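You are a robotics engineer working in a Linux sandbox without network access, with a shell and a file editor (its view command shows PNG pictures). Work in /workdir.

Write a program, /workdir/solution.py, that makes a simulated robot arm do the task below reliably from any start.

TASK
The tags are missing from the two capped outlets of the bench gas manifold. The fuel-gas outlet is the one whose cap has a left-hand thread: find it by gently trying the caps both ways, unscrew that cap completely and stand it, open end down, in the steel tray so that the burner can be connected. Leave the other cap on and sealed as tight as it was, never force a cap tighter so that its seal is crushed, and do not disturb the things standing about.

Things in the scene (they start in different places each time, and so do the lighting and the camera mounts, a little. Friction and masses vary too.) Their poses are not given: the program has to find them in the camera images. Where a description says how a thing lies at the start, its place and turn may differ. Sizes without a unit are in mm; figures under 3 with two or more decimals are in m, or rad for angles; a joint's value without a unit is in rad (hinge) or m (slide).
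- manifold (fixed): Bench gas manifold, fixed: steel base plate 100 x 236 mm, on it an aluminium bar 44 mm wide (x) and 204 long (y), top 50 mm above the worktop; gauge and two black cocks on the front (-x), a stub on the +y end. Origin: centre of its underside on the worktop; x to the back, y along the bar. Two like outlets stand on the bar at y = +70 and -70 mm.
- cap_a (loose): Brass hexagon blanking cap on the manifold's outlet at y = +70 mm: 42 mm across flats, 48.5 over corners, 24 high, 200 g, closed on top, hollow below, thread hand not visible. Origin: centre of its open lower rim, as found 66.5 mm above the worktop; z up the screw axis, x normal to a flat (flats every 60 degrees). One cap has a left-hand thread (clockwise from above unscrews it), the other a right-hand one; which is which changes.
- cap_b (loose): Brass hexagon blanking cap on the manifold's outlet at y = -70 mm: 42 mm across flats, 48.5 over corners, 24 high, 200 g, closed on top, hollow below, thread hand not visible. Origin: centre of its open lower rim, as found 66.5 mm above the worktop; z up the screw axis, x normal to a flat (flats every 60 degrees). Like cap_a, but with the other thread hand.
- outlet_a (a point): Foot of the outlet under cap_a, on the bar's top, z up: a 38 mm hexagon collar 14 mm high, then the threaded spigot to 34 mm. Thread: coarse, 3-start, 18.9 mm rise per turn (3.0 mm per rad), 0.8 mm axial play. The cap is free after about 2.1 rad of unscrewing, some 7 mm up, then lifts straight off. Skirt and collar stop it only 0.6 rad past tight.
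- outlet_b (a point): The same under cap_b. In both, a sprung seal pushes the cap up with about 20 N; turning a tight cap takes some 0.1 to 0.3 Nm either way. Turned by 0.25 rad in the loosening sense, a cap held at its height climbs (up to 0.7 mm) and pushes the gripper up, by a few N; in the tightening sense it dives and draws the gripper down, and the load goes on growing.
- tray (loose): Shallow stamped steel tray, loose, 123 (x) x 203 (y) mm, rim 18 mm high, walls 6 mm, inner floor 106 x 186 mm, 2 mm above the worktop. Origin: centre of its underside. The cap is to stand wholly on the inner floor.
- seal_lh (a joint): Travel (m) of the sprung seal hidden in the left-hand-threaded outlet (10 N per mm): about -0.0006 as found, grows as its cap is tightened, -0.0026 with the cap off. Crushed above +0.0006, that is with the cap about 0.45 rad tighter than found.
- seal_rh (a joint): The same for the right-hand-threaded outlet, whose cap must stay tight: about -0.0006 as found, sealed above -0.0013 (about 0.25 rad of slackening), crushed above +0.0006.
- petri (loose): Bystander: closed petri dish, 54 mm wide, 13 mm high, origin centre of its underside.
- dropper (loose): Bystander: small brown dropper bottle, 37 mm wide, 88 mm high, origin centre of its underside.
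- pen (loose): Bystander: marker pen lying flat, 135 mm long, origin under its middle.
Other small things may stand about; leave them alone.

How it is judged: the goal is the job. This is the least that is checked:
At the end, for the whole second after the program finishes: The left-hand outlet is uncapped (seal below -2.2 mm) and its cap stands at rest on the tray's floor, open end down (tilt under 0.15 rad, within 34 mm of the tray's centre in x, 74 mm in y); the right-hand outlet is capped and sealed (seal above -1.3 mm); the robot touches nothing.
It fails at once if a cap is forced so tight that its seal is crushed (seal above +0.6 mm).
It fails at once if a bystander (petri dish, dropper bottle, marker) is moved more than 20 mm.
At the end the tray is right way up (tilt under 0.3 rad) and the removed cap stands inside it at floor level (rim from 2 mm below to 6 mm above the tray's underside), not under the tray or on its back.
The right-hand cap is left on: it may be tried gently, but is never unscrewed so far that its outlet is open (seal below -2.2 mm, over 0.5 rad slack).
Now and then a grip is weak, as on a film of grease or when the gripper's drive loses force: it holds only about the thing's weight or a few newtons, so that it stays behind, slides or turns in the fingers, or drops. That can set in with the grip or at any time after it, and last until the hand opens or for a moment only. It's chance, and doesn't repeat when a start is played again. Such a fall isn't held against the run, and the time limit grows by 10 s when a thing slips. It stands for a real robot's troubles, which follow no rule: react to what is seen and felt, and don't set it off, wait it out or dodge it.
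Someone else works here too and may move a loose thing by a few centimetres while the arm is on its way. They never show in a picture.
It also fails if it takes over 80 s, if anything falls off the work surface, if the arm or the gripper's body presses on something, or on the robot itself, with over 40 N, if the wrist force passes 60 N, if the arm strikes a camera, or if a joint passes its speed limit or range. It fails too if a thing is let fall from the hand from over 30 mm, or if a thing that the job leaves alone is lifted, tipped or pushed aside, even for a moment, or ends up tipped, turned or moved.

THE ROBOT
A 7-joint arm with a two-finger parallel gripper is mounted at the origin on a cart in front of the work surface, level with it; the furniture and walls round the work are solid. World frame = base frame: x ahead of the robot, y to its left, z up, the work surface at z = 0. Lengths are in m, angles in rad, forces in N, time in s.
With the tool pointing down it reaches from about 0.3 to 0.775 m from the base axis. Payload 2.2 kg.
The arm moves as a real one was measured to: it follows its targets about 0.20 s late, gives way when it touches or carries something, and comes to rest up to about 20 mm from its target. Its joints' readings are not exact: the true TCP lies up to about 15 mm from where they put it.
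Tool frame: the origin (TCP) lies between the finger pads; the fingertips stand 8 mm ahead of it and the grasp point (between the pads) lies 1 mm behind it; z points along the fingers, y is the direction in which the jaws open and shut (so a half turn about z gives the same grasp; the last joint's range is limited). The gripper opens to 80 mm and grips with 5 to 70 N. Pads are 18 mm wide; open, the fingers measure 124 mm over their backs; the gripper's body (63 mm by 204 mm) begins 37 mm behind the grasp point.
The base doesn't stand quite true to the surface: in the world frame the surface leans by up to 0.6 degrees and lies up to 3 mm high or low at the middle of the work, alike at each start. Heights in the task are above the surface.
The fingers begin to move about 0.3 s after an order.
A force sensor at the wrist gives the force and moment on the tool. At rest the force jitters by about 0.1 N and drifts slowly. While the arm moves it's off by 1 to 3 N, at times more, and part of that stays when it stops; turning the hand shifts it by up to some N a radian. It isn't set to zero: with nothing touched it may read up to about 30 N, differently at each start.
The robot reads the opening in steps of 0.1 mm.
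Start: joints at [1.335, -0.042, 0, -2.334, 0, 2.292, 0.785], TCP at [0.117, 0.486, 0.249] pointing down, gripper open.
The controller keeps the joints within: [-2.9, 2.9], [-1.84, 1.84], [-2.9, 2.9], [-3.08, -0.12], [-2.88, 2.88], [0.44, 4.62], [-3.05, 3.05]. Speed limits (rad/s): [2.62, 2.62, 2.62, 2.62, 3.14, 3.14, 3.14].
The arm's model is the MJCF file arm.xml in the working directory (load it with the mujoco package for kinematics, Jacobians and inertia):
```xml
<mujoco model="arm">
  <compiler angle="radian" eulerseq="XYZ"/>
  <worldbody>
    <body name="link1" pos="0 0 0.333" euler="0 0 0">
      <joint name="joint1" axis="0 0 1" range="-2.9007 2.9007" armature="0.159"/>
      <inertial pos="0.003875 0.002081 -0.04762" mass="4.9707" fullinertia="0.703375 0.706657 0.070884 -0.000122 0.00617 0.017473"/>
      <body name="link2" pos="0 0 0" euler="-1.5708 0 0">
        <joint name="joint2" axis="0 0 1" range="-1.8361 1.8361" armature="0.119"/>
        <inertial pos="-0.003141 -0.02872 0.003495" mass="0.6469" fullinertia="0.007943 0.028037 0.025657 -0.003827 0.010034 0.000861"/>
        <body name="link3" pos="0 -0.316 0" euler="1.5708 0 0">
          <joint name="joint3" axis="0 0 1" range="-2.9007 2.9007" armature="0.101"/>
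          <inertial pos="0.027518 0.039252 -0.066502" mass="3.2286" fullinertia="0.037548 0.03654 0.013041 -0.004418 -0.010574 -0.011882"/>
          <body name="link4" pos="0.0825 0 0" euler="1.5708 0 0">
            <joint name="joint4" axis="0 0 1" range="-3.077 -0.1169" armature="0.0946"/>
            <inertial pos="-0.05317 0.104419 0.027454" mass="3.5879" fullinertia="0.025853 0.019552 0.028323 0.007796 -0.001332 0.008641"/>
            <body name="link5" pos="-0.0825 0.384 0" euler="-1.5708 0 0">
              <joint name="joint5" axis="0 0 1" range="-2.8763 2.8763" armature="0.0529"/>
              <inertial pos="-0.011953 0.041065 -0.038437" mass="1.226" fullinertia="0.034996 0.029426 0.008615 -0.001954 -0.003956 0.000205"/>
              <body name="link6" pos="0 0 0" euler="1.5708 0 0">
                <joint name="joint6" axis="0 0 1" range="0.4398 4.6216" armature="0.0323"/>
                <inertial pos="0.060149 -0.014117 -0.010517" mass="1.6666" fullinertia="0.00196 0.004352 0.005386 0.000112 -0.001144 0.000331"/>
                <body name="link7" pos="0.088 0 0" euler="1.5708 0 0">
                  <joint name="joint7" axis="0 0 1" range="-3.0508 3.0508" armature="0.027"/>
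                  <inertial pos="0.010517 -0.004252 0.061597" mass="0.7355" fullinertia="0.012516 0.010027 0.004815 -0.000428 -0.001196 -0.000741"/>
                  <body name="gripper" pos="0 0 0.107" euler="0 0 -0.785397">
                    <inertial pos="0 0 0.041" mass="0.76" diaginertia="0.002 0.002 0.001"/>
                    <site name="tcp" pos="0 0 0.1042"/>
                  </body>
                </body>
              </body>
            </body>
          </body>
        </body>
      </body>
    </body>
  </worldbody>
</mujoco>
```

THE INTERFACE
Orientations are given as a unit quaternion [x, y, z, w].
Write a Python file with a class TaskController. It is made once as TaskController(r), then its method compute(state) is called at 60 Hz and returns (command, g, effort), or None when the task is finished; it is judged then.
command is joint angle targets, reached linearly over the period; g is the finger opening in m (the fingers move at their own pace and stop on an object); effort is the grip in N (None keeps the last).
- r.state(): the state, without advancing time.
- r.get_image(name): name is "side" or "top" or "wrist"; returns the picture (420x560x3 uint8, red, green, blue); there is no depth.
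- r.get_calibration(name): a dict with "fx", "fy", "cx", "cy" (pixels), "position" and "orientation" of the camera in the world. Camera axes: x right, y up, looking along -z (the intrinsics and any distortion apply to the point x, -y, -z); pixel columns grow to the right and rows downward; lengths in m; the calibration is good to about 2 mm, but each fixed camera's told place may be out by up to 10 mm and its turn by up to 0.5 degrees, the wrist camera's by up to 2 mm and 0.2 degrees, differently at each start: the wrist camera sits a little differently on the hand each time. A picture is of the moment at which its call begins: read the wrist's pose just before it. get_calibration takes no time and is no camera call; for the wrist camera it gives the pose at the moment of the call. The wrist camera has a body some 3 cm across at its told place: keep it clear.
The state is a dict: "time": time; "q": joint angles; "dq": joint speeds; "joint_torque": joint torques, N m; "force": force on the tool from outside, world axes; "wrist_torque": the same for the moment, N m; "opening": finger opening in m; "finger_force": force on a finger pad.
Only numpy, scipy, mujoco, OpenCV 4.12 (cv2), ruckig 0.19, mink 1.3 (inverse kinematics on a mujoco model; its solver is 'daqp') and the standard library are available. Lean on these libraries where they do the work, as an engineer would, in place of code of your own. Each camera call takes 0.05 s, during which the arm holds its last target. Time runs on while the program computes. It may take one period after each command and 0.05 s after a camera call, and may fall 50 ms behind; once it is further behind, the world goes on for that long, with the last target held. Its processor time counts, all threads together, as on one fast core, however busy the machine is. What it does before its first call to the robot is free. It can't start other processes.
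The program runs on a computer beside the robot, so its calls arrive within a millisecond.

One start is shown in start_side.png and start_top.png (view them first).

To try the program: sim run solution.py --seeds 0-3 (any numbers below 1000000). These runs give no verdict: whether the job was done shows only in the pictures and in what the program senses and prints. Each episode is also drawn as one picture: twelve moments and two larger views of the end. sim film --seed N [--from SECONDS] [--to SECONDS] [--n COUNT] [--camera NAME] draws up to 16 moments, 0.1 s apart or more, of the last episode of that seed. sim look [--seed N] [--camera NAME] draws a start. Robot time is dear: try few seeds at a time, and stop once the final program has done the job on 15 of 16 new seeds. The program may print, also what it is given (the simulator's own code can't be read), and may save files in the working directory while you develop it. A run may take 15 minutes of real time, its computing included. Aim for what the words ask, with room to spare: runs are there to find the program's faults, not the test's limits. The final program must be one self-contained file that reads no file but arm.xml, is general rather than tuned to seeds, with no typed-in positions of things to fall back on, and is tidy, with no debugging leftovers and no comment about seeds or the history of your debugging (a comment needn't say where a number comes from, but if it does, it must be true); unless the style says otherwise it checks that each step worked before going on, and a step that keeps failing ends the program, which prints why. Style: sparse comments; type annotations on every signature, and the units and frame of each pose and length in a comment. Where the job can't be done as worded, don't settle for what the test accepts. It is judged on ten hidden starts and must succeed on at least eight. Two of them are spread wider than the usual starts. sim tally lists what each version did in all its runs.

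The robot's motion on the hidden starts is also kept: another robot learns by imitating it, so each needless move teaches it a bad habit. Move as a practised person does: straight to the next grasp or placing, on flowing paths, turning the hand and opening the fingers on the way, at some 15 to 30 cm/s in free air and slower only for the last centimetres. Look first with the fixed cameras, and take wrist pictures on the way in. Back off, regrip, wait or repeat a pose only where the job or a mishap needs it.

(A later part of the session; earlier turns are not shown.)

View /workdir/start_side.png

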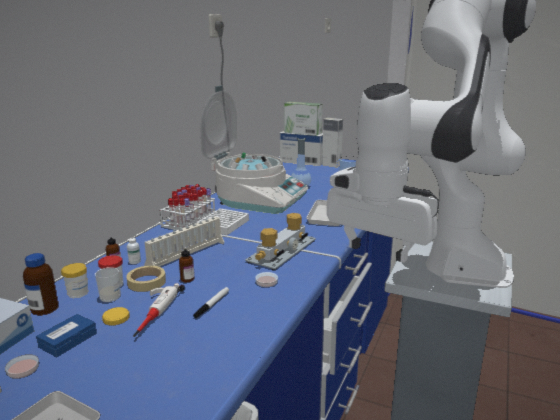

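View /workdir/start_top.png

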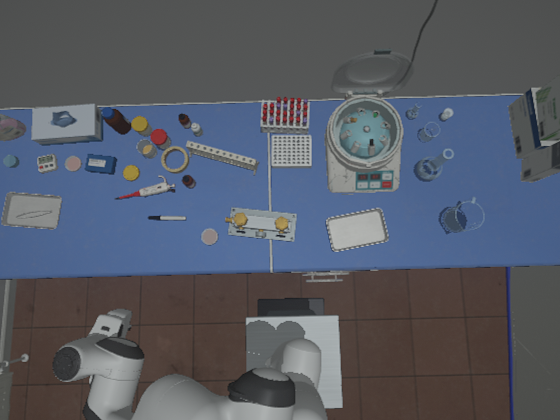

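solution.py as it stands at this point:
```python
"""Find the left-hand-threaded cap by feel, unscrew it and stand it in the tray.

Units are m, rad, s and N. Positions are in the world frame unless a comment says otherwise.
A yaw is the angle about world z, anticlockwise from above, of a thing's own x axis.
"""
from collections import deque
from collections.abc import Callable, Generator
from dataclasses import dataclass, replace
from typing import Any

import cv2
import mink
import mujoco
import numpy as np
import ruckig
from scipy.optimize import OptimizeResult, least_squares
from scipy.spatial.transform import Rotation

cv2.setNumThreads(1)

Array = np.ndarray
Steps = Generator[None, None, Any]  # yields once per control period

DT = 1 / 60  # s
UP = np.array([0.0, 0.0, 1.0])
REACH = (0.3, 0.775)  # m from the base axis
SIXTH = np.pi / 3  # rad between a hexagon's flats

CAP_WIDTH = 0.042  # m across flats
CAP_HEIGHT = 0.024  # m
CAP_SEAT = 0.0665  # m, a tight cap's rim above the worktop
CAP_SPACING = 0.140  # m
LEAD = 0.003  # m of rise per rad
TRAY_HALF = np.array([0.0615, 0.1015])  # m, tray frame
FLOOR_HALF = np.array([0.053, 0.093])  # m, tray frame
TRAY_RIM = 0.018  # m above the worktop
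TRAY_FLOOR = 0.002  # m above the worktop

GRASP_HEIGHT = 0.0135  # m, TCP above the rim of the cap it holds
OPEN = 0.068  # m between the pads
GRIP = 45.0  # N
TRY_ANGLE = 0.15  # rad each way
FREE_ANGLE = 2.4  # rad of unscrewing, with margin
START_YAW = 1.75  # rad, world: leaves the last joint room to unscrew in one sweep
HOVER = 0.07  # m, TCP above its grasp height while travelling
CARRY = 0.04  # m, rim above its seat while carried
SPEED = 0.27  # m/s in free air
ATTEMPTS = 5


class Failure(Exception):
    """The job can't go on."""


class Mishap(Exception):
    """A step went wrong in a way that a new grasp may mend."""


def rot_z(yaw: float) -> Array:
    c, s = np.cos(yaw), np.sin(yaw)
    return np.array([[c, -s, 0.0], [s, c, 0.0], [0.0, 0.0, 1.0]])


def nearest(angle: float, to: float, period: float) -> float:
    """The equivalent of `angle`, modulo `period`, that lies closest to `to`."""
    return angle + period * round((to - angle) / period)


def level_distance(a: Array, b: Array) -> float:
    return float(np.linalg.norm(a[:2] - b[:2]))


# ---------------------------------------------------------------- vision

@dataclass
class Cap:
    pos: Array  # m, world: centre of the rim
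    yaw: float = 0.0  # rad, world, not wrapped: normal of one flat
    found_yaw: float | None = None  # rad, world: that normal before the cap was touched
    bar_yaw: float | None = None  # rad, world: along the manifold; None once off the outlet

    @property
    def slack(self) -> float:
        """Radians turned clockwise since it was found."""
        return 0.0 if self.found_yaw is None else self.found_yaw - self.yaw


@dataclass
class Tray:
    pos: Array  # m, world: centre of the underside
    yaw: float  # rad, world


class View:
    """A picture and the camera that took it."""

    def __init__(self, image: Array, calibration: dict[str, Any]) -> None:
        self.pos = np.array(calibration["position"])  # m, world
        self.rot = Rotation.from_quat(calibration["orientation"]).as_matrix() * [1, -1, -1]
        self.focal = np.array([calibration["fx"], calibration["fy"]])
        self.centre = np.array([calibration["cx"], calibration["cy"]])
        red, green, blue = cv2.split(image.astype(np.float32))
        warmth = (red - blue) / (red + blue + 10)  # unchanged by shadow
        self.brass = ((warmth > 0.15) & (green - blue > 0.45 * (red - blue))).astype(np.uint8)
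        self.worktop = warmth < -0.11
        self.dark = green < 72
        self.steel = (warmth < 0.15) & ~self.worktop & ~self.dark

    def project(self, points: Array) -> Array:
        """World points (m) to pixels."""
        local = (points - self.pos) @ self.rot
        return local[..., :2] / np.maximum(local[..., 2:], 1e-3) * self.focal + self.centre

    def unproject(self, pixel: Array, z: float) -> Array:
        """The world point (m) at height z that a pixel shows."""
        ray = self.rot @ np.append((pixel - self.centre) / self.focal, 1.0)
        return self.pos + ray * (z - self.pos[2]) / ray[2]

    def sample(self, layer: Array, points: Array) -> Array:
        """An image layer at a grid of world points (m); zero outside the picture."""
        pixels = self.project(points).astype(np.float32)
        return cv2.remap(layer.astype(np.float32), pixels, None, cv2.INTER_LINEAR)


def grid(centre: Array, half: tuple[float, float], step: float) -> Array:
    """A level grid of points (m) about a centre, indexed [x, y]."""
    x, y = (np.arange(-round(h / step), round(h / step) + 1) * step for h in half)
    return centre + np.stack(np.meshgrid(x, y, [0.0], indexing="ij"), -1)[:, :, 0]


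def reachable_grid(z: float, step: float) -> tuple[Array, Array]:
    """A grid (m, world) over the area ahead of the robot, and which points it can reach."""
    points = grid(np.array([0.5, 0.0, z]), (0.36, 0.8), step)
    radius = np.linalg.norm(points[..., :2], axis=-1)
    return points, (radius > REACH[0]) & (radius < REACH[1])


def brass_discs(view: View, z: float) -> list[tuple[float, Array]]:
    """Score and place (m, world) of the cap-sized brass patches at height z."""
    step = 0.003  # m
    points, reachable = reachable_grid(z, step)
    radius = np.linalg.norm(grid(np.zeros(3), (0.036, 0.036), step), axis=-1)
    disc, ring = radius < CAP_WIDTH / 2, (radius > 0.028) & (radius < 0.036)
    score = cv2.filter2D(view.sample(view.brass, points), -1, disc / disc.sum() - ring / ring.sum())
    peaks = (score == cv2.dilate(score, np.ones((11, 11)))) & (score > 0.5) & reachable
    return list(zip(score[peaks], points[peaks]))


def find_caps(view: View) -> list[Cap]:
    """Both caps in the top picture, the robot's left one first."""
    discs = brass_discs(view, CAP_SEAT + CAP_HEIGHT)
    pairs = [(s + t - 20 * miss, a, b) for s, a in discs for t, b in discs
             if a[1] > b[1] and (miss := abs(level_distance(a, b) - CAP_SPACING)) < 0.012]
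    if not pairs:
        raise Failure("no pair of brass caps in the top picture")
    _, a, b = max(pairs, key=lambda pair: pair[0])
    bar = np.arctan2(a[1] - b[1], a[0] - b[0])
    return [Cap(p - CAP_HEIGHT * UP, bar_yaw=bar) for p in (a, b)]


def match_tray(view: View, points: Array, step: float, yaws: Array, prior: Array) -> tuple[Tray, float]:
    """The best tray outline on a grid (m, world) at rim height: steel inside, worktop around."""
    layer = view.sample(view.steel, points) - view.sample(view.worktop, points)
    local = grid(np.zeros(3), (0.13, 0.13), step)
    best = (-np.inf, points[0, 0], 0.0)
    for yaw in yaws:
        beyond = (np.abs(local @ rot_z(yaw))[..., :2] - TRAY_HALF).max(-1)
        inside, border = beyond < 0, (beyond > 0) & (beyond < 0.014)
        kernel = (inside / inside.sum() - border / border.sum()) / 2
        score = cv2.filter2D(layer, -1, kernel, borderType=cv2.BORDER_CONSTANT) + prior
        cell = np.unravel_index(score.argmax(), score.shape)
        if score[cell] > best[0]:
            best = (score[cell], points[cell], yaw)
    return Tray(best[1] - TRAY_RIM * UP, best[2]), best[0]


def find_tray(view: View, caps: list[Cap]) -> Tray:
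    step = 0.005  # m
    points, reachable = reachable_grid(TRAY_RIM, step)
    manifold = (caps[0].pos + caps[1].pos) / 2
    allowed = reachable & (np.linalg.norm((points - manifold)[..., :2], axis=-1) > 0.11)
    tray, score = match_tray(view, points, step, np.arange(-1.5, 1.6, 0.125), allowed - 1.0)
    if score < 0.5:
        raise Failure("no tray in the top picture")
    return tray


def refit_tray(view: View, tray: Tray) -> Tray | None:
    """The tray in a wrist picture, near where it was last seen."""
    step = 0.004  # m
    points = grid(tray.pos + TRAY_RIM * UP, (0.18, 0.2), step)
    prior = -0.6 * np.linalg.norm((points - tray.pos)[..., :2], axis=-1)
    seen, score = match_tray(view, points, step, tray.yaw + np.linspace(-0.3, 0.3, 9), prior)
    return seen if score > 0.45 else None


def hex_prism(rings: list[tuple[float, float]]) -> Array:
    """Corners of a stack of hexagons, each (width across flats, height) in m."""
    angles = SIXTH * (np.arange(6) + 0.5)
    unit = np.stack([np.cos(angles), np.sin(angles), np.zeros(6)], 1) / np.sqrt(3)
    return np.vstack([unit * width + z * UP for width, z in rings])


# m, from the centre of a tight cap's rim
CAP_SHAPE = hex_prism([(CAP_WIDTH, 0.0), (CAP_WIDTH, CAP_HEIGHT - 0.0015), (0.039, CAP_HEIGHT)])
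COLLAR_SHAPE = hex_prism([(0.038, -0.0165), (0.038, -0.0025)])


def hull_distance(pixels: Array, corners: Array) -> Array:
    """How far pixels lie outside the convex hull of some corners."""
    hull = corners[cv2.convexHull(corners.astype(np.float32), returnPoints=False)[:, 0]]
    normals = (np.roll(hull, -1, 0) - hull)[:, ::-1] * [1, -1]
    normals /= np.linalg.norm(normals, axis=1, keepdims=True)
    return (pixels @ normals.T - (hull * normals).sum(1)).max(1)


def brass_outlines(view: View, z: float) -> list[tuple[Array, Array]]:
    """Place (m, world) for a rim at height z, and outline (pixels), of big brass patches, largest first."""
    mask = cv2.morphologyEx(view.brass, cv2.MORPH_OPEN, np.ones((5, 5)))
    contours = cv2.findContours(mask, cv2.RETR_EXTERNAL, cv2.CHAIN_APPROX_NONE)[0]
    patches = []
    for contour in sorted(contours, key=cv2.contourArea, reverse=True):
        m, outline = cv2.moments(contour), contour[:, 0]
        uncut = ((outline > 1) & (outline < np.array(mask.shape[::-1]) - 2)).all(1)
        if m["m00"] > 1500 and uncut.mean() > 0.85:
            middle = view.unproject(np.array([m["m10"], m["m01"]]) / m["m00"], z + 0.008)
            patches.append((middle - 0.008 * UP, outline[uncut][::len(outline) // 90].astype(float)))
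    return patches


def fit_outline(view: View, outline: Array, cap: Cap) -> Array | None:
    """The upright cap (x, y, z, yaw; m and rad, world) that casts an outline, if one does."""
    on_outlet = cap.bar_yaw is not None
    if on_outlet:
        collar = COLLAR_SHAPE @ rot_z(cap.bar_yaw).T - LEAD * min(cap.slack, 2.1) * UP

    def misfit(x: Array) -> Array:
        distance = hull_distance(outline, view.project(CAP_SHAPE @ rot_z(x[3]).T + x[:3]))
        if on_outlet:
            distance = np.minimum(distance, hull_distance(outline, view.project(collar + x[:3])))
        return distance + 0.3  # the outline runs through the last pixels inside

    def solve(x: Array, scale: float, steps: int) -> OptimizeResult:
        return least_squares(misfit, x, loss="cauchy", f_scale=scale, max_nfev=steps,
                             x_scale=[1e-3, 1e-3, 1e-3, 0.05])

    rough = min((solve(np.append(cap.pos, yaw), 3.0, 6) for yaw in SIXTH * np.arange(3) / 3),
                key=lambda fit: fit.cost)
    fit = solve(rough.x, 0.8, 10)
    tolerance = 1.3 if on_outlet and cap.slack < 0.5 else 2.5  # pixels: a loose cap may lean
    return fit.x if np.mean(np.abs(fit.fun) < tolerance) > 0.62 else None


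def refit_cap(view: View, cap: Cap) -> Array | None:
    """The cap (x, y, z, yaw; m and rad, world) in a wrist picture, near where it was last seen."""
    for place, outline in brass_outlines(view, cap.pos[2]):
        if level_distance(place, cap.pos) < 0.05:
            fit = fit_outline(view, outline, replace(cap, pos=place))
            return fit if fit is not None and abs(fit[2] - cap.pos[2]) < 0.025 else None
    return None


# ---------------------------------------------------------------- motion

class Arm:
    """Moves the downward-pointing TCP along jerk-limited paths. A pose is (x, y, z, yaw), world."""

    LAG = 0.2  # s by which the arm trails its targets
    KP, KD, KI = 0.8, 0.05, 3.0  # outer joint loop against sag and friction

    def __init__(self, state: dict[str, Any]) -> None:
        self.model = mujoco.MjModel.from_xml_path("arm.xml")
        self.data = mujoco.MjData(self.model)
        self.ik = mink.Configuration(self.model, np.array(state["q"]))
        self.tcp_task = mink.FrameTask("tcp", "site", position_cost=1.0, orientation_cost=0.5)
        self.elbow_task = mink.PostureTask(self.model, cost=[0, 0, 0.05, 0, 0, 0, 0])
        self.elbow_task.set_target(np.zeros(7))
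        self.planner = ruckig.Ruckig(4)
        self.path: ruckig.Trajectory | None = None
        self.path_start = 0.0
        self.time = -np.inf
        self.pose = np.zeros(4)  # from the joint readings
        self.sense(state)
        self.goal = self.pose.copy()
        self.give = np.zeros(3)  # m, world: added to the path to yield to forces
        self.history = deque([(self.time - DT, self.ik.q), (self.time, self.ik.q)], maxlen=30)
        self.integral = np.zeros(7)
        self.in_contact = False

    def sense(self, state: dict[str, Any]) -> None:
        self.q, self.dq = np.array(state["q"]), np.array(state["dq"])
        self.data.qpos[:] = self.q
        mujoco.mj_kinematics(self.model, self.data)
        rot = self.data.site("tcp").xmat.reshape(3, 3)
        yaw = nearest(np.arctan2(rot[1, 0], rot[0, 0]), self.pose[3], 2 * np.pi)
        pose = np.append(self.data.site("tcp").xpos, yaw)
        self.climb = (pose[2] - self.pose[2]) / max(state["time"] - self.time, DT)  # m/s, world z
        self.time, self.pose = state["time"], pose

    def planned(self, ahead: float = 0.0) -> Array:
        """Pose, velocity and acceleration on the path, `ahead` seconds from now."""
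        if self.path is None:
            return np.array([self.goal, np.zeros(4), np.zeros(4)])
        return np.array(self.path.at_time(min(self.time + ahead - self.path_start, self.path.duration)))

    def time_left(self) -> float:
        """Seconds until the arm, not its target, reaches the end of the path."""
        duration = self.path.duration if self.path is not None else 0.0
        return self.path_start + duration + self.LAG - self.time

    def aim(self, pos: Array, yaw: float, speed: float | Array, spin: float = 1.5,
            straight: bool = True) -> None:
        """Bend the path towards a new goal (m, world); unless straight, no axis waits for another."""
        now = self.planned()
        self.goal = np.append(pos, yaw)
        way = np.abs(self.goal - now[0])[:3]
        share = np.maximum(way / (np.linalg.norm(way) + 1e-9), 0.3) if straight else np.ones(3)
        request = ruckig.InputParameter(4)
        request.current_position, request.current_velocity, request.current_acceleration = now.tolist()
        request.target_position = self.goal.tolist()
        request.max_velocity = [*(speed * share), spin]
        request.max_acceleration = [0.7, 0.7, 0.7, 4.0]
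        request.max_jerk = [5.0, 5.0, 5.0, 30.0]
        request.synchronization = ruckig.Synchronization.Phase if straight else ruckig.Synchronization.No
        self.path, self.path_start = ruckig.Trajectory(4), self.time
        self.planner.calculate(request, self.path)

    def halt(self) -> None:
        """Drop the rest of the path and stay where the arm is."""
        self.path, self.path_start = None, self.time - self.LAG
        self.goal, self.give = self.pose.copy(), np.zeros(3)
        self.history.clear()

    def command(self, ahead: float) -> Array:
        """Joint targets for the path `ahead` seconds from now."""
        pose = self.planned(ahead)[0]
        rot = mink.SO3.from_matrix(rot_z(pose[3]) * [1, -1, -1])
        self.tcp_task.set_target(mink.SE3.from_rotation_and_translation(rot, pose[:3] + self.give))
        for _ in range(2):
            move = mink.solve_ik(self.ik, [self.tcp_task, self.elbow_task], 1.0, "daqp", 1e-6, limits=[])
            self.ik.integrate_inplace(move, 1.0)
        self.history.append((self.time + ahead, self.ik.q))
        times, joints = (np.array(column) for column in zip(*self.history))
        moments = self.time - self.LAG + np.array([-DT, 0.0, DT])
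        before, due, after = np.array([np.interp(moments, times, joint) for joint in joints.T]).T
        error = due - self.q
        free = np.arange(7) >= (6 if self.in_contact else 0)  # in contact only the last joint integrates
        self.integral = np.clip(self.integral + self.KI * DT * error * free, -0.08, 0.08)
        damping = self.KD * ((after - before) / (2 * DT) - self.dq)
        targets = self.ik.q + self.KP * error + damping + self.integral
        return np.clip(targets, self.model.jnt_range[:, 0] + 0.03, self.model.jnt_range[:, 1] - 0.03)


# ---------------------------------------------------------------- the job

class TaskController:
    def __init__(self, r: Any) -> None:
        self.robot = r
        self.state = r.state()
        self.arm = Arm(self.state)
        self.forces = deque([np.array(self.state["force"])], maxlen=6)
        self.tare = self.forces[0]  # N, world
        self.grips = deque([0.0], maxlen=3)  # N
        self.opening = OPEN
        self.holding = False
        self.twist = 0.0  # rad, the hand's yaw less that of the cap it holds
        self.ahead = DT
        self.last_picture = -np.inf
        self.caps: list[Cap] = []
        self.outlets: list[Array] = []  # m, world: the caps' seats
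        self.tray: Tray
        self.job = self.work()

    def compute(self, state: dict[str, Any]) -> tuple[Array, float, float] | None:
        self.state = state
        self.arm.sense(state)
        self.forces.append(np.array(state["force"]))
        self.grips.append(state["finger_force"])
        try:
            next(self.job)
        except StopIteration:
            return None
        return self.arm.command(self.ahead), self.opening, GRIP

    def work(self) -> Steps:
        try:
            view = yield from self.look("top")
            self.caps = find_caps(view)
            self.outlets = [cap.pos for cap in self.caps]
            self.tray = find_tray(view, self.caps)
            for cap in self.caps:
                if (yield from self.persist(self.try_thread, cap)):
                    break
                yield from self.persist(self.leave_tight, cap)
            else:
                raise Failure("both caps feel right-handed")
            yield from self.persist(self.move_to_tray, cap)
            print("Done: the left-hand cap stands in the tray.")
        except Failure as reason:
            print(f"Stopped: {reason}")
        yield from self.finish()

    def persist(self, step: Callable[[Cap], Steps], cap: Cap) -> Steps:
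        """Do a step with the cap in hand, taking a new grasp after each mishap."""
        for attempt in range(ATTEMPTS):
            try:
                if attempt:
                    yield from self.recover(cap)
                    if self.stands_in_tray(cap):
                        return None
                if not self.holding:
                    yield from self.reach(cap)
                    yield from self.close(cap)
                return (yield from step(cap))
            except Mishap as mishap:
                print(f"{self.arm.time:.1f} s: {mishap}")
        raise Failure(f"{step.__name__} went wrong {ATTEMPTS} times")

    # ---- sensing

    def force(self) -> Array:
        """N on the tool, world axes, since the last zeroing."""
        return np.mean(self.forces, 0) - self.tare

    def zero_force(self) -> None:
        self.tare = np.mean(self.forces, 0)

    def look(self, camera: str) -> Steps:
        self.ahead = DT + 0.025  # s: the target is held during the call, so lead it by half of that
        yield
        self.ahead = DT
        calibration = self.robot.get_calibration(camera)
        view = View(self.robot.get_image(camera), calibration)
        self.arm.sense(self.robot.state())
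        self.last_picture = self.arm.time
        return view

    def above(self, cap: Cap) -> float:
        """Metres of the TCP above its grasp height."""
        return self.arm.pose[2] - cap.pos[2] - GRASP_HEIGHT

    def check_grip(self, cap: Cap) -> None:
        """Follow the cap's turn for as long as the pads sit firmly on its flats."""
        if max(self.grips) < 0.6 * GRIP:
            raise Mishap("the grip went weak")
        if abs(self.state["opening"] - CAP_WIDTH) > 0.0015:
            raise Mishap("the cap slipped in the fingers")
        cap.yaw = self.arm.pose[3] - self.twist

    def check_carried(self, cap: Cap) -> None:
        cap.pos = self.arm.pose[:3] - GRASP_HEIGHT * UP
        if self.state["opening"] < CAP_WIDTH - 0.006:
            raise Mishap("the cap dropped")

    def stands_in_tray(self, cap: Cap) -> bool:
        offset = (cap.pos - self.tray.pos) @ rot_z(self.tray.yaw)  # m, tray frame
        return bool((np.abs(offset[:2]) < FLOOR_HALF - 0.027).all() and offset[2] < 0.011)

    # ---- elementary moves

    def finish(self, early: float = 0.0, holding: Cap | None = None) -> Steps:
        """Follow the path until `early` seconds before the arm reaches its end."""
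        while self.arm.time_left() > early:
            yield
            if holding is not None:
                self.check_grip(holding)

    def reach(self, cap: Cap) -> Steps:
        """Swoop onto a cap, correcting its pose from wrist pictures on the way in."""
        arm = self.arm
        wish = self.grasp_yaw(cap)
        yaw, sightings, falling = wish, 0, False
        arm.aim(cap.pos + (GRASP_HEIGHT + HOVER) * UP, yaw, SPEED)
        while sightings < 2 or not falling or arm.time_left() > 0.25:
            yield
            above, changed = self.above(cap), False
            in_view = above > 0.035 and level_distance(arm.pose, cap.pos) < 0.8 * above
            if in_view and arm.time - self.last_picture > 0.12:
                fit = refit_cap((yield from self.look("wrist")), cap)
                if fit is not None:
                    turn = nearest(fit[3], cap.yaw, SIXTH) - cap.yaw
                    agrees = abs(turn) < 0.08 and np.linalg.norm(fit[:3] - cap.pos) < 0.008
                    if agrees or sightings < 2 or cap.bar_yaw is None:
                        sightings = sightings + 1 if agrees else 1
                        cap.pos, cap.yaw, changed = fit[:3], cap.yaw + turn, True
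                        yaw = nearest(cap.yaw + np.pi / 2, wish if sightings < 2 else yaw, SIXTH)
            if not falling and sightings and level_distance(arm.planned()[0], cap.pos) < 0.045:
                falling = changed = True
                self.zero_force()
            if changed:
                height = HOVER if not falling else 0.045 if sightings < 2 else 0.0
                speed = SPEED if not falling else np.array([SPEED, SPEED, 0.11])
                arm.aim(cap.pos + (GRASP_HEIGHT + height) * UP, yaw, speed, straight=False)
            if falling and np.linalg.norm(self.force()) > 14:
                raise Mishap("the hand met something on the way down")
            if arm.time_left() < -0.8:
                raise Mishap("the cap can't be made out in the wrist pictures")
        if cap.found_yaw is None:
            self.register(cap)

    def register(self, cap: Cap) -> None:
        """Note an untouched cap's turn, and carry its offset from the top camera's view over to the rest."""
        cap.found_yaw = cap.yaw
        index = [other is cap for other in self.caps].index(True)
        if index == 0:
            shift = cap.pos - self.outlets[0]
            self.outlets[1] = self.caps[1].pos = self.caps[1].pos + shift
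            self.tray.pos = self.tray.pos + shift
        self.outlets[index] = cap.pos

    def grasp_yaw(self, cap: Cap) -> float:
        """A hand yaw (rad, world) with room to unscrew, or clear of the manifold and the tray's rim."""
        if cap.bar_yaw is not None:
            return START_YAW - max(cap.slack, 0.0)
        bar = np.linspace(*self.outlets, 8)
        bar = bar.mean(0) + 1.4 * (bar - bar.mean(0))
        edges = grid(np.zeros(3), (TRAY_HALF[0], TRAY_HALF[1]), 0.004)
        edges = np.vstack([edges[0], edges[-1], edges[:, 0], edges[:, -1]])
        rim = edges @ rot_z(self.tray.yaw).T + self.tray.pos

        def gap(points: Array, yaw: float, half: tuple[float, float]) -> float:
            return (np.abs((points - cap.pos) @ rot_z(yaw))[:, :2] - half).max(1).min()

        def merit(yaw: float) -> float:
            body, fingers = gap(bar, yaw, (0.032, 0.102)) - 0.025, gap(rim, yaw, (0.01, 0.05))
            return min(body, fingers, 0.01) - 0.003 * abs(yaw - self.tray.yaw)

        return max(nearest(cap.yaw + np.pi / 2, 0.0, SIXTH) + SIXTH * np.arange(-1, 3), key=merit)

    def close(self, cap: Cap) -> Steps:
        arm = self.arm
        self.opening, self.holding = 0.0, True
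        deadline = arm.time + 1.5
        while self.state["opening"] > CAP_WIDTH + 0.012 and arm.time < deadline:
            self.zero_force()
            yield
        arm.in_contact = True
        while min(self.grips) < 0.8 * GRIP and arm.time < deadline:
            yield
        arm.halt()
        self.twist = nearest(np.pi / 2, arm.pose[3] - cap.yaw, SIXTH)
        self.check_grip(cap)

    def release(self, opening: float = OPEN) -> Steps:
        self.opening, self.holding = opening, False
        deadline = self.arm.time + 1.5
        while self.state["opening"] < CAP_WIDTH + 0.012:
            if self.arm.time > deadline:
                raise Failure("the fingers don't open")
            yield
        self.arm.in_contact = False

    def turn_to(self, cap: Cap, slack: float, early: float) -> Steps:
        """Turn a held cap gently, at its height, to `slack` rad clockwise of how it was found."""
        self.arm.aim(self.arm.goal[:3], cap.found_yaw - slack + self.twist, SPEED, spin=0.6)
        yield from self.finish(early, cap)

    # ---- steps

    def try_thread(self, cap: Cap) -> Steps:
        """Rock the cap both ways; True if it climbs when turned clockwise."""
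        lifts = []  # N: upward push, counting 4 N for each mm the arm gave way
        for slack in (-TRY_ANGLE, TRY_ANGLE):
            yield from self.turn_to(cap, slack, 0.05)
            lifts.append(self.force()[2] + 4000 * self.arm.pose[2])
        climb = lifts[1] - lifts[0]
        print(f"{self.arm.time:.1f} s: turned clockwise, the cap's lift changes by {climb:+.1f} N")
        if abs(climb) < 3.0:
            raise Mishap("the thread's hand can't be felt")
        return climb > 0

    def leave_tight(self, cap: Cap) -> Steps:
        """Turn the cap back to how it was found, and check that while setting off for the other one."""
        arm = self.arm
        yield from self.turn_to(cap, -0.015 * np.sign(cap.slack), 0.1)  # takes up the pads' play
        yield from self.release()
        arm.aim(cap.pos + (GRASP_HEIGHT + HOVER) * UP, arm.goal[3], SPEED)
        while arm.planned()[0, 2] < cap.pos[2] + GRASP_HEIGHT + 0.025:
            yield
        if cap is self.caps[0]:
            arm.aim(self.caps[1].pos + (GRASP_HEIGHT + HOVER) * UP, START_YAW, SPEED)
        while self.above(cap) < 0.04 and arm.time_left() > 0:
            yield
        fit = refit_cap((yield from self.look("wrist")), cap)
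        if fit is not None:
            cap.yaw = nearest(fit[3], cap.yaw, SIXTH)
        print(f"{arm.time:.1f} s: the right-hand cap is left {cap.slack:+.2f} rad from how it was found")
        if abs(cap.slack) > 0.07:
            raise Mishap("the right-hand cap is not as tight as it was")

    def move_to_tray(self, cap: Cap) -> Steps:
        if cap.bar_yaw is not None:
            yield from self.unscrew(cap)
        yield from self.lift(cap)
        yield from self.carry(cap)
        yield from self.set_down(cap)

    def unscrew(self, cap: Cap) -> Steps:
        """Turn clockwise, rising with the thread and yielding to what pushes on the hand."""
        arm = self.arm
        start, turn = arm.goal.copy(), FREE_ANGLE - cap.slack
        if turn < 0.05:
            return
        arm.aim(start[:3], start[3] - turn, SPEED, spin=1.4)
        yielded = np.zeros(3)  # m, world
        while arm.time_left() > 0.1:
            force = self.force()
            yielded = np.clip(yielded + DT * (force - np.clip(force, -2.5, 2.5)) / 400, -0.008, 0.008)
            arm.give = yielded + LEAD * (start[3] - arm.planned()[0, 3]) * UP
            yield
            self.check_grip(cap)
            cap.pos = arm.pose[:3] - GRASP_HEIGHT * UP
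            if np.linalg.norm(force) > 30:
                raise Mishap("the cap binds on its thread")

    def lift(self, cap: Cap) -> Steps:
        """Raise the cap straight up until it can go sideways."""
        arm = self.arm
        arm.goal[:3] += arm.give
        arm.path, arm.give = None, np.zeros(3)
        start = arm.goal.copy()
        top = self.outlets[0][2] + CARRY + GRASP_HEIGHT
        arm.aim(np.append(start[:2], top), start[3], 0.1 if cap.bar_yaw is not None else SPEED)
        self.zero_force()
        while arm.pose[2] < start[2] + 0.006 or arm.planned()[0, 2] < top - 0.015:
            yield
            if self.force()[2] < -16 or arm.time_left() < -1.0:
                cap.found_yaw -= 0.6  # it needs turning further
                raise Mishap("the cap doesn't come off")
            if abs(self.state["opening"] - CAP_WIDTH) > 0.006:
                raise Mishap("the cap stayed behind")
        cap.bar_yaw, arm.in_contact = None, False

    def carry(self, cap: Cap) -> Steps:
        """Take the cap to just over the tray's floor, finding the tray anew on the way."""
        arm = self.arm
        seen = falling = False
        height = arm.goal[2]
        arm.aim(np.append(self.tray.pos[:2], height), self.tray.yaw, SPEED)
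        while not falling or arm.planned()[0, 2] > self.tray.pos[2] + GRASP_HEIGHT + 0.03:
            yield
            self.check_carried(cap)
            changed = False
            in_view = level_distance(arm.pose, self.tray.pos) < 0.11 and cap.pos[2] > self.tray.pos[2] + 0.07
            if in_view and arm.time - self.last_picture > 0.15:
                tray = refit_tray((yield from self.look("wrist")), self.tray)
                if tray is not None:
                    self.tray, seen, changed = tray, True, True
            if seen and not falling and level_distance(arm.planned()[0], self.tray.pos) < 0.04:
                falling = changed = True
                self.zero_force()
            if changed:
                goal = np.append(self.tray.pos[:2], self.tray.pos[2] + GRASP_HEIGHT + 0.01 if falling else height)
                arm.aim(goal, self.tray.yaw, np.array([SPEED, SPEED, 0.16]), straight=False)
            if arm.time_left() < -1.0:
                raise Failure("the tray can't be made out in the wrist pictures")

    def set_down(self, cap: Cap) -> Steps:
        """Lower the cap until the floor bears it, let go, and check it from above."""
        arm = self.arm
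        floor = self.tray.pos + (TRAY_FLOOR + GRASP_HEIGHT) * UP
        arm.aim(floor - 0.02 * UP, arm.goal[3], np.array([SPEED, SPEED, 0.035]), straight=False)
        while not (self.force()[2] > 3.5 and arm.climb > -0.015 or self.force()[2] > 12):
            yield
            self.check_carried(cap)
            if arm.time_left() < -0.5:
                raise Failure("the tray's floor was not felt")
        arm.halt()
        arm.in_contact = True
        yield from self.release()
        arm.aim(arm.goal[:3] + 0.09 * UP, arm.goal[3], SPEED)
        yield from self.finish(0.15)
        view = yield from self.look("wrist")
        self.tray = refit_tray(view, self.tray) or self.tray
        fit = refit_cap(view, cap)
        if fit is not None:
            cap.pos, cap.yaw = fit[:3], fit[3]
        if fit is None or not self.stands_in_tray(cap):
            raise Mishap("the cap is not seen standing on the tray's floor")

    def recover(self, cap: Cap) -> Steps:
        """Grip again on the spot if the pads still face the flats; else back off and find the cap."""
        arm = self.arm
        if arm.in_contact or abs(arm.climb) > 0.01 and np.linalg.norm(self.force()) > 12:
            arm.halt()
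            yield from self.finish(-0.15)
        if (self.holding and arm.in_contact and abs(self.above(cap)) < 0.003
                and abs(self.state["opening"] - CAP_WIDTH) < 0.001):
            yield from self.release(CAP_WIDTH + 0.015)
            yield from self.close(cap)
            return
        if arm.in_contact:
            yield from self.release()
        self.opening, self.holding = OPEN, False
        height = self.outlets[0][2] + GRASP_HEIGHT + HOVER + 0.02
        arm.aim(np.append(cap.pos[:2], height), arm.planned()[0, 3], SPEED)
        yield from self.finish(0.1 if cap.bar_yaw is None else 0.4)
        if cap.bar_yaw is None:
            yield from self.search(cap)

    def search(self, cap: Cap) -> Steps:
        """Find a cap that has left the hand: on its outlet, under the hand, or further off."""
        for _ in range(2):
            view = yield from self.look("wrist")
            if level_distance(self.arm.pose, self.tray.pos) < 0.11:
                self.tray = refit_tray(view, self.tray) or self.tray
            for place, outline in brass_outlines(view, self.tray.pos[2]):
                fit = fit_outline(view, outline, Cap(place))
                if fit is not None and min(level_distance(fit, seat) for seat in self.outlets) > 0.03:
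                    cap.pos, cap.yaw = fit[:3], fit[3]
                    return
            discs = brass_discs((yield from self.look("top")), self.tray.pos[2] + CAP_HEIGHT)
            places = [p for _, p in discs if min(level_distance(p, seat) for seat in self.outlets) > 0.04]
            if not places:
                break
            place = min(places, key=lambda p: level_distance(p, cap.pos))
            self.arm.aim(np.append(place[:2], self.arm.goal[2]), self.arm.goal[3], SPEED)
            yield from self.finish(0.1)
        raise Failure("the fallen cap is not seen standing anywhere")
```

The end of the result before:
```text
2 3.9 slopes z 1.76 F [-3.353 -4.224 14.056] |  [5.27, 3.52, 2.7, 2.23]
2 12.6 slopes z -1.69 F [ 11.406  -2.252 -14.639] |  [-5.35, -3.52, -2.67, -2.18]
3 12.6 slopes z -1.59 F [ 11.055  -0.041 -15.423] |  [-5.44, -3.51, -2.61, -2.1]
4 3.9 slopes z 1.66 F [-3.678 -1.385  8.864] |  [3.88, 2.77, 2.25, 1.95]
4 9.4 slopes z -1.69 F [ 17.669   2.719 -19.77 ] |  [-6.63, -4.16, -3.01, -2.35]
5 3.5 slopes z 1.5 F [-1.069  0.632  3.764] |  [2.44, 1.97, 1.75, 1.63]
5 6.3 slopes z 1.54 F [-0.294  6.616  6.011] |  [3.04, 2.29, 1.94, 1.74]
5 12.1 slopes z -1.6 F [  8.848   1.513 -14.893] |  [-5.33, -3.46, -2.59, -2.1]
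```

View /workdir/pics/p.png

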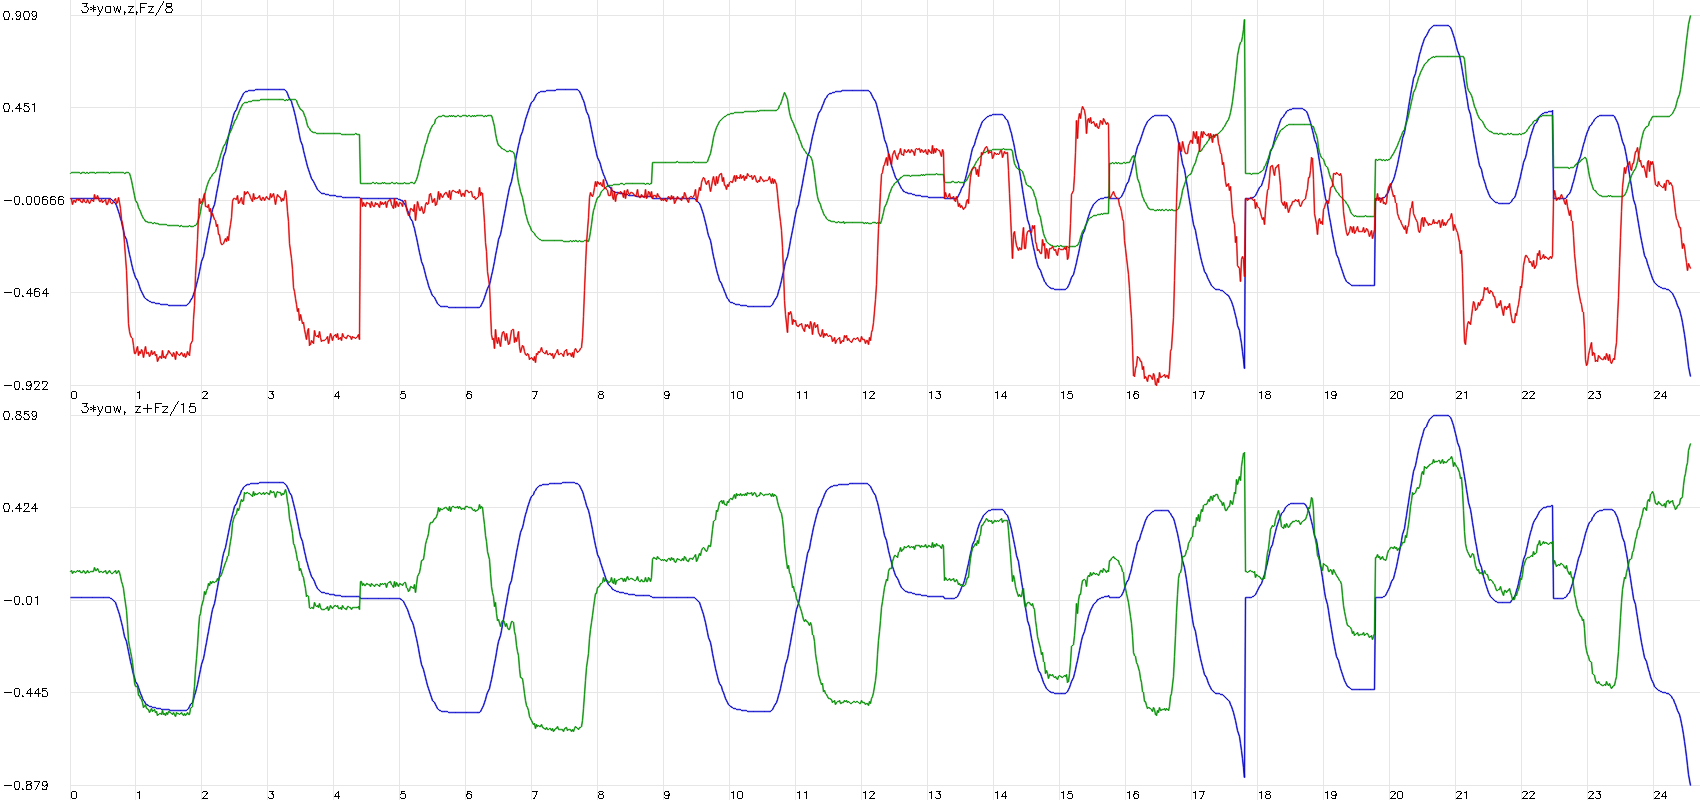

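```bash
cd /workdir; python - <<'E'
s=open('solution.py').read()
def rep(a,b,n=1):
    global s
    assert s.count(a)==n,(a,s.count(a))
    s=s.replace(a,b)
def swap(a,b,new):
    global s
    i=s.index(a); j=s.index(b,i) if b else len(s); s=s[:i]+new+s[j:]
rep("HOVER = 0.07 ","HOVER = 0.08 ")
rep("0.45 * (red - blue)","0.5 * (red - blue)")
rep("LEAD = 0.003  # m of rise per rad\n","LEAD = 0.003  # m of rise per rad\nTHREAD_ANGLE = 2.1  # rad from tight to free\n")
swap("class Cap:","    @property",'''class Cap:
    pos: Array  # m, world: centre of the rim
    seat: Array  # m, world: that centre when tight on its outlet
    bar_yaw: float  # rad, world: along the manifold
    on_outlet: bool = True
    yaw: float = 0.0  # rad, world, not wrapped: normal of one flat
    found_yaw: float | None = None  # rad, world: that normal before the cap was touched

''')
rep("[Cap(p - CAP_HEIGHT * UP, bar_yaw=bar) for p in (a, b)]","[Cap(p - CAP_HEIGHT * UP, p - CAP_HEIGHT * UP, bar) for p in (a, b)]")
rep('''    on_outlet = cap.bar_yaw is not None
    if on_outlet:
        collar = COLLAR_SHAPE @ rot_z(cap.bar_yaw).T - LEAD * min(cap.slack, 2.1) * UP
''','''    collar = COLLAR_SHAPE @ rot_z(cap.bar_yaw).T - LEAD * min(cap.slack, THREAD_ANGLE) * UP
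''')
rep("        if on_outlet:\n","        if cap.on_outlet:\n")
rep("1.3 if on_outlet and","1.3 if cap.on_outlet and")
rep("self.path.at_time(min(self.time + ahead - self.path_start, self.path.duration))","self.path.at_time(self.time + ahead - self.path_start)")
swap("    def aim(","        now = self","""    def aim(self, pos: Array, yaw: float, spin: float = 1.5,
            rise: float | None = None, creep: float = 0.0) -> None:
        \"\"\"Bend the path towards a new goal (m and rad, world), turning at up to `spin` rad/s.

        The way is straight, unless a vertical speed `rise` (m/s) is given: then no axis waits for
        another. From the goal the path goes on downwards at `creep` m/s.
        \"\"\"
""")
swap("        share = np.maximum","        request = ruckig","""        share = np.maximum(way / (np.linalg.norm(way) + 1e-9), 0.3)
""")
rep("        request.max_velocity = [*(speed * share), spin]\n","        request.target_velocity = [0.0, 0.0, -creep, 0.0]\n        request.max_velocity = [*(SPEED * share), spin] if rise is None else [SPEED, SPEED, rise, spin]\n")
rep("[0.7, 0.7, 0.7, 4.0]","[0.7, 0.7, 0.5, 4.0]")
rep("Phase if straight else","Phase if rise is None else")
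swap("    def halt(","    def command(",'''    def hold(self, pose: Array) -> None:
        """Drop the rest of the path and stay at a pose (m and rad, world)."""
        self.path, self.path_start = None, self.time - self.LAG
        self.goal, self.give = pose.copy(), np.zeros(3)

    def halt(self) -> None:
        self.hold(self.pose)
        self.history.clear()

''')
rep("        self.outlets: list[Array] = []  # m, world: the caps' seats\n","")
rep("            self.outlets = [cap.pos for cap in self.caps]\n","")
swap("    def reach(","        edges = grid",'''    def reach(self, cap: Cap) -> Steps:
        """Swoop onto a cap; go all the way down once two wrist pictures agree on its pose."""
        arm = self.arm
        wish = self.grasp_yaw(cap)
        yaw, sightings, falling = wish, 0, False
        arm.aim(cap.pos + (GRASP_HEIGHT + HOVER) * UP, yaw)
        while sightings < 2 or not falling or arm.time_left() > 0.25:
            yield
            above, changed = self.above(cap), False
            in_view = above > 0.035 and level_distance(arm.pose, cap.pos) < 0.8 * above
            if in_view and arm.time - self.last_picture > 0.1:
                fit = refit_cap((yield from self.look("wrist")), cap)
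                if fit is not None:
                    turn = nearest(fit[3], cap.yaw, SIXTH) - cap.yaw
                    agrees = abs(turn) < 0.08 and np.linalg.norm(fit[:3] - cap.pos) < 0.008
                    if agrees or sightings < 2 or not cap.on_outlet:
                        cap.pos, cap.yaw, changed = fit[:3], cap.yaw + turn, True
                        yaw = nearest(cap.yaw + np.pi / 2, yaw if sightings and agrees else wish, SIXTH)
                        sightings = sightings + 1 if agrees else 1
            if not falling and level_distance(arm.planned()[0], cap.pos) < 0.05:
                falling = changed = True
                self.zero_force()
            if changed:
                height = HOVER if not falling else 0.045 if sightings < 2 else 0.0
                arm.aim(cap.pos + (GRASP_HEIGHT + height) * UP, yaw, rise=0.1)
            if falling and np.linalg.norm(self.force()) > 14:
                raise Mishap("the hand met something on the way down")
            if arm.time_left() < -0.8:
                raise Mishap("the cap can't be made out in the wrist pictures")
        if cap.found_yaw is None:
            self.register(cap)

    def register(self, cap: Cap) -> None:
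        """Note an untouched cap's pose. The first one also tells how far out the top camera is."""
        if cap is self.caps[0]:
            shift = cap.pos - cap.seat
            self.caps[1].seat = self.caps[1].pos = self.caps[1].pos + shift
            self.tray.pos = self.tray.pos + shift
        cap.seat, cap.found_yaw = cap.pos, cap.yaw

    def grasp_yaw(self, cap: Cap) -> float:
        """A hand yaw (rad, world) with room to unscrew, or clear of the manifold and the tray's rim."""
        if cap.on_outlet:
            return START_YAW - np.clip(cap.slack, 0.0, START_YAW)
        a, b = self.caps[0].seat, self.caps[1].seat
        bar = a + np.linspace(-0.2, 1.2, 12)[:, None] * (b - a)
''')
rep("CAP_WIDTH + 0.012:\n            if self.arm.time > deadline","CAP_WIDTH + 0.004:\n            if self.arm.time > deadline")
swap("    def turn_to(","    def move_to_tray",'''    def turn_to(self, cap: Cap, slack: float) -> None:
        """Start turning a held cap gently, at its height, to `slack` rad clockwise of how it was found."""
        self.arm.aim(self.arm.goal[:3], cap.found_yaw - slack + self.twist, spin=0.6)

    # ---- steps

    def try_thread(self, cap: Cap) -> Steps:
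        """Rock the cap both ways; True if it climbs when turned clockwise."""
        slacks, heights = [], []
        for slack in (-TRY_ANGLE, TRY_ANGLE):
            self.turn_to(cap, slack)
            while self.arm.time_left() > 0.17:
                yield
                self.check_grip(cap)
                slacks.append(cap.slack)
                heights.append(self.arm.pose[2] + self.state["force"][2] / HAND_STIFFNESS)
        lead = np.polyfit(slacks, heights, 1)[0]  # m per rad
        print(f"{self.arm.time:.1f} s: turned clockwise, the cap climbs {1000 * lead:+.1f} mm per rad")
        if abs(lead) < 0.3 * LEAD:
            raise Mishap("the thread's hand can't be felt")
        return lead > 0

    def leave_tight(self, cap: Cap) -> Steps:
        """Turn the cap back to how it was found, and check that while setting off for the other one."""
        arm = self.arm
        self.turn_to(cap, 0.0)
        yield from self.finish(0.1, cap)
        yield from self.release()
        arm.aim(cap.pos + (GRASP_HEIGHT + HOVER) * UP, arm.goal[3])
        while arm.planned()[0, 2] < cap.pos[2] + GRASP_HEIGHT + 0.025:
            yield
        if cap is self.caps[0]:
            arm.aim(self.caps[1].pos + (GRASP_HEIGHT + HOVER) * UP, START_YAW)
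        while self.above(cap) < 0.04 and arm.time_left() > 0:
            yield
        fit = refit_cap((yield from self.look("wrist")), cap)
        if fit is not None:
            cap.yaw = nearest(fit[3], cap.yaw, SIXTH)
        how = "felt" if fit is None else "seen"
        print(f"{arm.time:.1f} s: the right-hand cap is {how} {cap.slack:+.2f} rad from how it was found")
        if abs(cap.slack) > 0.07:
            raise Mishap("the right-hand cap is not as tight as it was")

''')
rep("GRIP = 45.0  # N\n","GRIP = 45.0  # N\nHAND_STIFFNESS = 20e3  # N/m, roughly: give that the joint readings don't show\n")
rep("if cap.bar_yaw is not None:\n            yield from self.unscrew","if cap.on_outlet:\n            yield from self.unscrew")
rep("start[3] - turn, SPEED, spin=1.4)","start[3] - turn, spin=1.4)")
rep("while arm.time_left() > 0.1:\n            force","while arm.time_left() > 0.2:\n            force")
swap("    def lift(",None,'''    def lift(self, cap: Cap) -> Steps:
        """Raise the cap straight up until it can go sideways."""
        arm = self.arm
        arm.hold(arm.goal + np.append(arm.give, 0.0))
        start = arm.pose[2]
        top = cap.seat[2] + CARRY + GRASP_HEIGHT
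        arm.aim(np.append(arm.goal[:2], top), arm.goal[3], rise=0.1 if cap.on_outlet else 0.2)
        self.zero_force()
        while arm.pose[2] < start + 0.003 or arm.planned()[0, 2] < top - 0.014:
            yield
            if arm.pose[2] < start + 0.002:
                self.check_grip(cap)
            if self.force()[2] < -16 or arm.time_left() < -1.0:
                cap.found_yaw = cap.yaw + FREE_ANGLE - 0.6  # leaves 0.6 rad more to turn
                raise Mishap("the cap doesn't come off")
            if self.state["opening"] < CAP_WIDTH - 0.006:
                raise Mishap("the cap stayed behind")
        cap.on_outlet = arm.in_contact = False

    def carry(self, cap: Cap) -> Steps:
        """Take the cap down until the tray's floor bears it, finding the tray anew on the way."""
        arm = self.arm
        seen = falling = False
        height = arm.goal[2]
        arm.aim(np.append(self.tray.pos[:2], height), self.tray.yaw)
        while not (falling and self.force()[2] > (3.0 if arm.climb > -0.012 else 10.0)):
            yield
            self.check_carried(cap)
            changed, clearance = False, cap.pos[2] - self.tray.pos[2]
            if (clearance > 0.07 and level_distance(arm.pose, self.tray.pos) < 0.12
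                    and arm.time - self.last_picture > 0.12):
                tray = refit_tray((yield from self.look("wrist")), self.tray)
                if tray is not None:
                    self.tray, seen, changed = tray, True, True
            if seen and not falling and level_distance(arm.planned()[0], self.tray.pos) < 0.055:
                falling = changed = True
                self.zero_force()
            if changed and falling:
                goal = self.tray.pos + (TRAY_FLOOR + GRASP_HEIGHT + 0.013) * UP
                arm.aim(goal, self.tray.yaw, rise=0.14, creep=0.028)
            elif changed:
                arm.aim(np.append(self.tray.pos[:2], height), self.tray.yaw, rise=0.1)
            if arm.time_left() < -1.4:
                raise Failure("the tray's floor is not felt" if falling else "the tray can't be made out")
        arm.halt()
        arm.in_contact = True

    def let_go(self, cap: Cap) -> Steps:
        """Open the fingers, rise, and check from above where the cap stands."""
        arm = self.arm
        yield from self.release()
        arm.aim(arm.goal[:3] + 0.09 * UP, arm.goal[3])
        yield from self.finish(0.15)
        view = yield from self.look("wrist")
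        self.tray = refit_tray(view, self.tray) or self.tray
        fit = refit_cap(view, cap)
        if fit is not None:
            cap.pos, cap.yaw = fit[:3], fit[3]
        if fit is None or not self.stands_in_tray(cap):
            raise Mishap("the cap is not seen standing on the tray's floor")

    # ---- after a mishap

    def recover(self, cap: Cap) -> Steps:
        """Grip again on the spot if the pads still face the flats; else back off and find the cap."""
        arm = self.arm
        arm.halt()
        yield from self.finish(-0.15)
        if arm.in_contact:
            in_place = abs(self.above(cap)) < 0.004 and abs(self.state["opening"] - CAP_WIDTH) < 0.0015
            room = not cap.on_outlet or arm.pose[3] - (FREE_ANGLE - cap.slack) > -1.4
            yield from self.release(CAP_WIDTH + 0.018 if in_place and room else OPEN)
            if in_place and room:
                yield from self.close(cap)
                return
        self.opening, self.holding = OPEN, False
        height = cap.seat[2] + GRASP_HEIGHT + HOVER
        arm.aim(np.append(arm.pose[:2], height), arm.goal[3])
        while arm.planned()[0, 2] < min(height - 0.01, cap.pos[2] + GRASP_HEIGHT + 0.045):
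            yield
        if not cap.on_outlet:
            arm.aim(np.append(cap.pos[:2], height + 0.02), arm.goal[3])
            yield from self.finish(0.1)
            yield from self.search(cap)

    def search(self, cap: Cap) -> Steps:
        """Find a cap that has left the hand: under the hand, or else with the top camera."""
        arm = self.arm
        for _ in range(2):
            view = yield from self.look("wrist")
            if level_distance(arm.pose, self.tray.pos) < 0.12:
                self.tray = refit_tray(view, self.tray) or self.tray
            if (yield from self.spot(view, cap)):
                return
            discs = brass_discs((yield from self.look("top")), CAP_HEIGHT)
            places = [p for _, p in discs if min(level_distance(p, c.seat) for c in self.caps) > 0.045]
            place = min(places, key=lambda p: level_distance(p, cap.pos), default=cap.seat)
            arm.aim(np.append(place[:2], arm.goal[2]), arm.goal[3])
            yield from self.finish(0.1)
        raise Failure("the fallen cap is not seen standing anywhere")

    def spot(self, view: View, cap: Cap) -> Steps:
        """True, with the cap's pose updated, if a picture shows it on the bench, the bar or its outlet."""
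        for drop, on_outlet in ((CAP_SEAT, False), (0.0165, False), (-0.005, True)):  # m below its seat
            z = cap.seat[2] - drop
            for place, outline in brass_outlines(view, z):
                at_outlet = [c for c in self.caps if level_distance(place, c.seat) < 0.025]
                if at_outlet != ([cap] if on_outlet else []):
                    continue
                fit = fit_outline(view, outline, replace(cap, pos=place, on_outlet=on_outlet))
                yield
                if fit is not None and abs(fit[2] - z) < (0.012 if on_outlet else 0.025):
                    cap.pos, cap.yaw, cap.on_outlet = fit[:3], nearest(fit[3], cap.yaw, SIXTH), on_outlet
                    return True
        return False
''')
rep("yield from self.set_down(cap)","yield from self.let_go(cap)")
rep("@dataclass\nclass Cap","@dataclass(eq=False)\nclass Cap")
rep('''        self.opening, self.holding = opening, False
        deadline = self.arm.time + 1.5
        while self.state["opening"] < CAP_WIDTH + 0.004:''','''        self.opening, self.holding = opening, False
        deadline = self.arm.time + 1.5
        while self.state["opening"] < opening - 0.02:''')
rep("CAP_WIDTH + 0.018 if in_place and room else OPEN)","OPEN)")
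rep("def release(self, opening: float = OPEN) -> Steps:","def release(self) -> Steps:")
rep("self.opening, self.holding = opening, False","self.opening, self.holding = OPEN, False")
rep("< opening - 0.02:","< CAP_WIDTH + 0.005:")
rep("self.release(OPEN)","self.release()")
rep('''        while self.state["opening"] > CAP_WIDTH + 0.012 and arm.time < deadline:''','''        while self.state["opening"] > CAP_WIDTH + 0.012 and arm.time < deadline:''')
rep('''            if in_place and room:
                yield from self.close(cap)''','''            if in_place and room:
                while self.state["opening"] < CAP_WIDTH + 0.013:
                    yield
                yield from self.close(cap)''')
rep('''        self.opening, self.holding = OPEN, False
        deadline = self.arm.time + 1.5
        while self.state["opening"] < CAP_WIDTH + 0.005:''','''        """Open the fingers; return once they are `gap` metres wider than the cap."""
        self.opening, self.holding = OPEN, False
        deadline = self.arm.time + 1.5
        while self.state["opening"] < CAP_WIDTH + gap:''')
rep("def release(self) -> Steps:","def release(self, gap: float = 0.005) -> Steps:")
rep('''            yield from self.release()
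            if in_place and room:
                while self.state["opening"] < CAP_WIDTH + 0.013:
                    yield
''','''            yield from self.release(0.013)
            if in_place and room:
''')
open('solution.py','w').write(s)
E
cat solution.py devtail.py > dev.py; sim run dev.py --seeds 4-7
```

```text
seed 4: ran (21.09 s, 0.09 s of it while the program computed)
  peaks (forces smoothed over 0.04 s; joint_speed as a share of its limit): {'wrist_N': 11.86, 'joint_speed': 0.45}
  printed:
    5.5 s: turned clockwise, the cap climbs -1.7 mm per rad
    7.4 s: the right-hand cap is seen +0.01 rad from how it was found
    9.6 s: the grip went weak
    12.3 s: turned clockwise, the cap climbs +2.9 mm per rad
    Done: the left-hand cap stands in the tray.
    log 8 t 19.79 max cpu 0.054
seed 5: ran (14.16 s, 0.07 s of it while the program computed)
  peaks (forces smoothed over 0.04 s; joint_speed as a share of its limit): {'wrist_N': 12.76, 'joint_speed': 0.45}
  printed:
    5.2 s: turned clockwise, the cap climbs +2.3 mm per rad
    Done: the left-hand cap stands in the tray.
    log 6 t 12.86 max cpu 0.048
seed 6: ran (15.8 s, 0.1 s of it while the program computed)
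  peaks (forces smoothed over 0.04 s; joint_speed as a share of its limit): {'wrist_N': 12.0, 'joint_speed': 0.45}
  printed:
    4.2 s: the grip went weak
    6.9 s: turned clockwise, the cap climbs +1.5 mm per rad
    Done: the left-hand cap stands in the tray.
    log 7 t 14.5 max cpu 0.052
seed 7: ran (20.77 s, 0.11 s of it while the program computed)
  peaks (forces smoothed over 0.04 s; joint_speed as a share of its limit): {'wrist_N': 9.94, 'joint_speed': 0.45}
  printed:
    4.5 s: the grip went weak
    6.9 s: turned clockwise, the cap climbs -2.2 mm per rad
    8.7 s: the right-hand cap is seen +0.00 rad from how it was found
    12.1 s: turned clockwise, the cap climbs +2.9 mm per rad
    Done: the left-hand cap stands in the tray.
    log 9 t 19.48 max cpu 0.057
seed 4 drawn, picture: /workdir/pics/film_30_4.png
seed 5 drawn, picture: /workdir/pics/film_30_5.png
seed 6 drawn, picture: /workdir/pics/film_30_6.png
seed 7 drawn, picture: /workdir/pics/film_30_7.png
4 run
```

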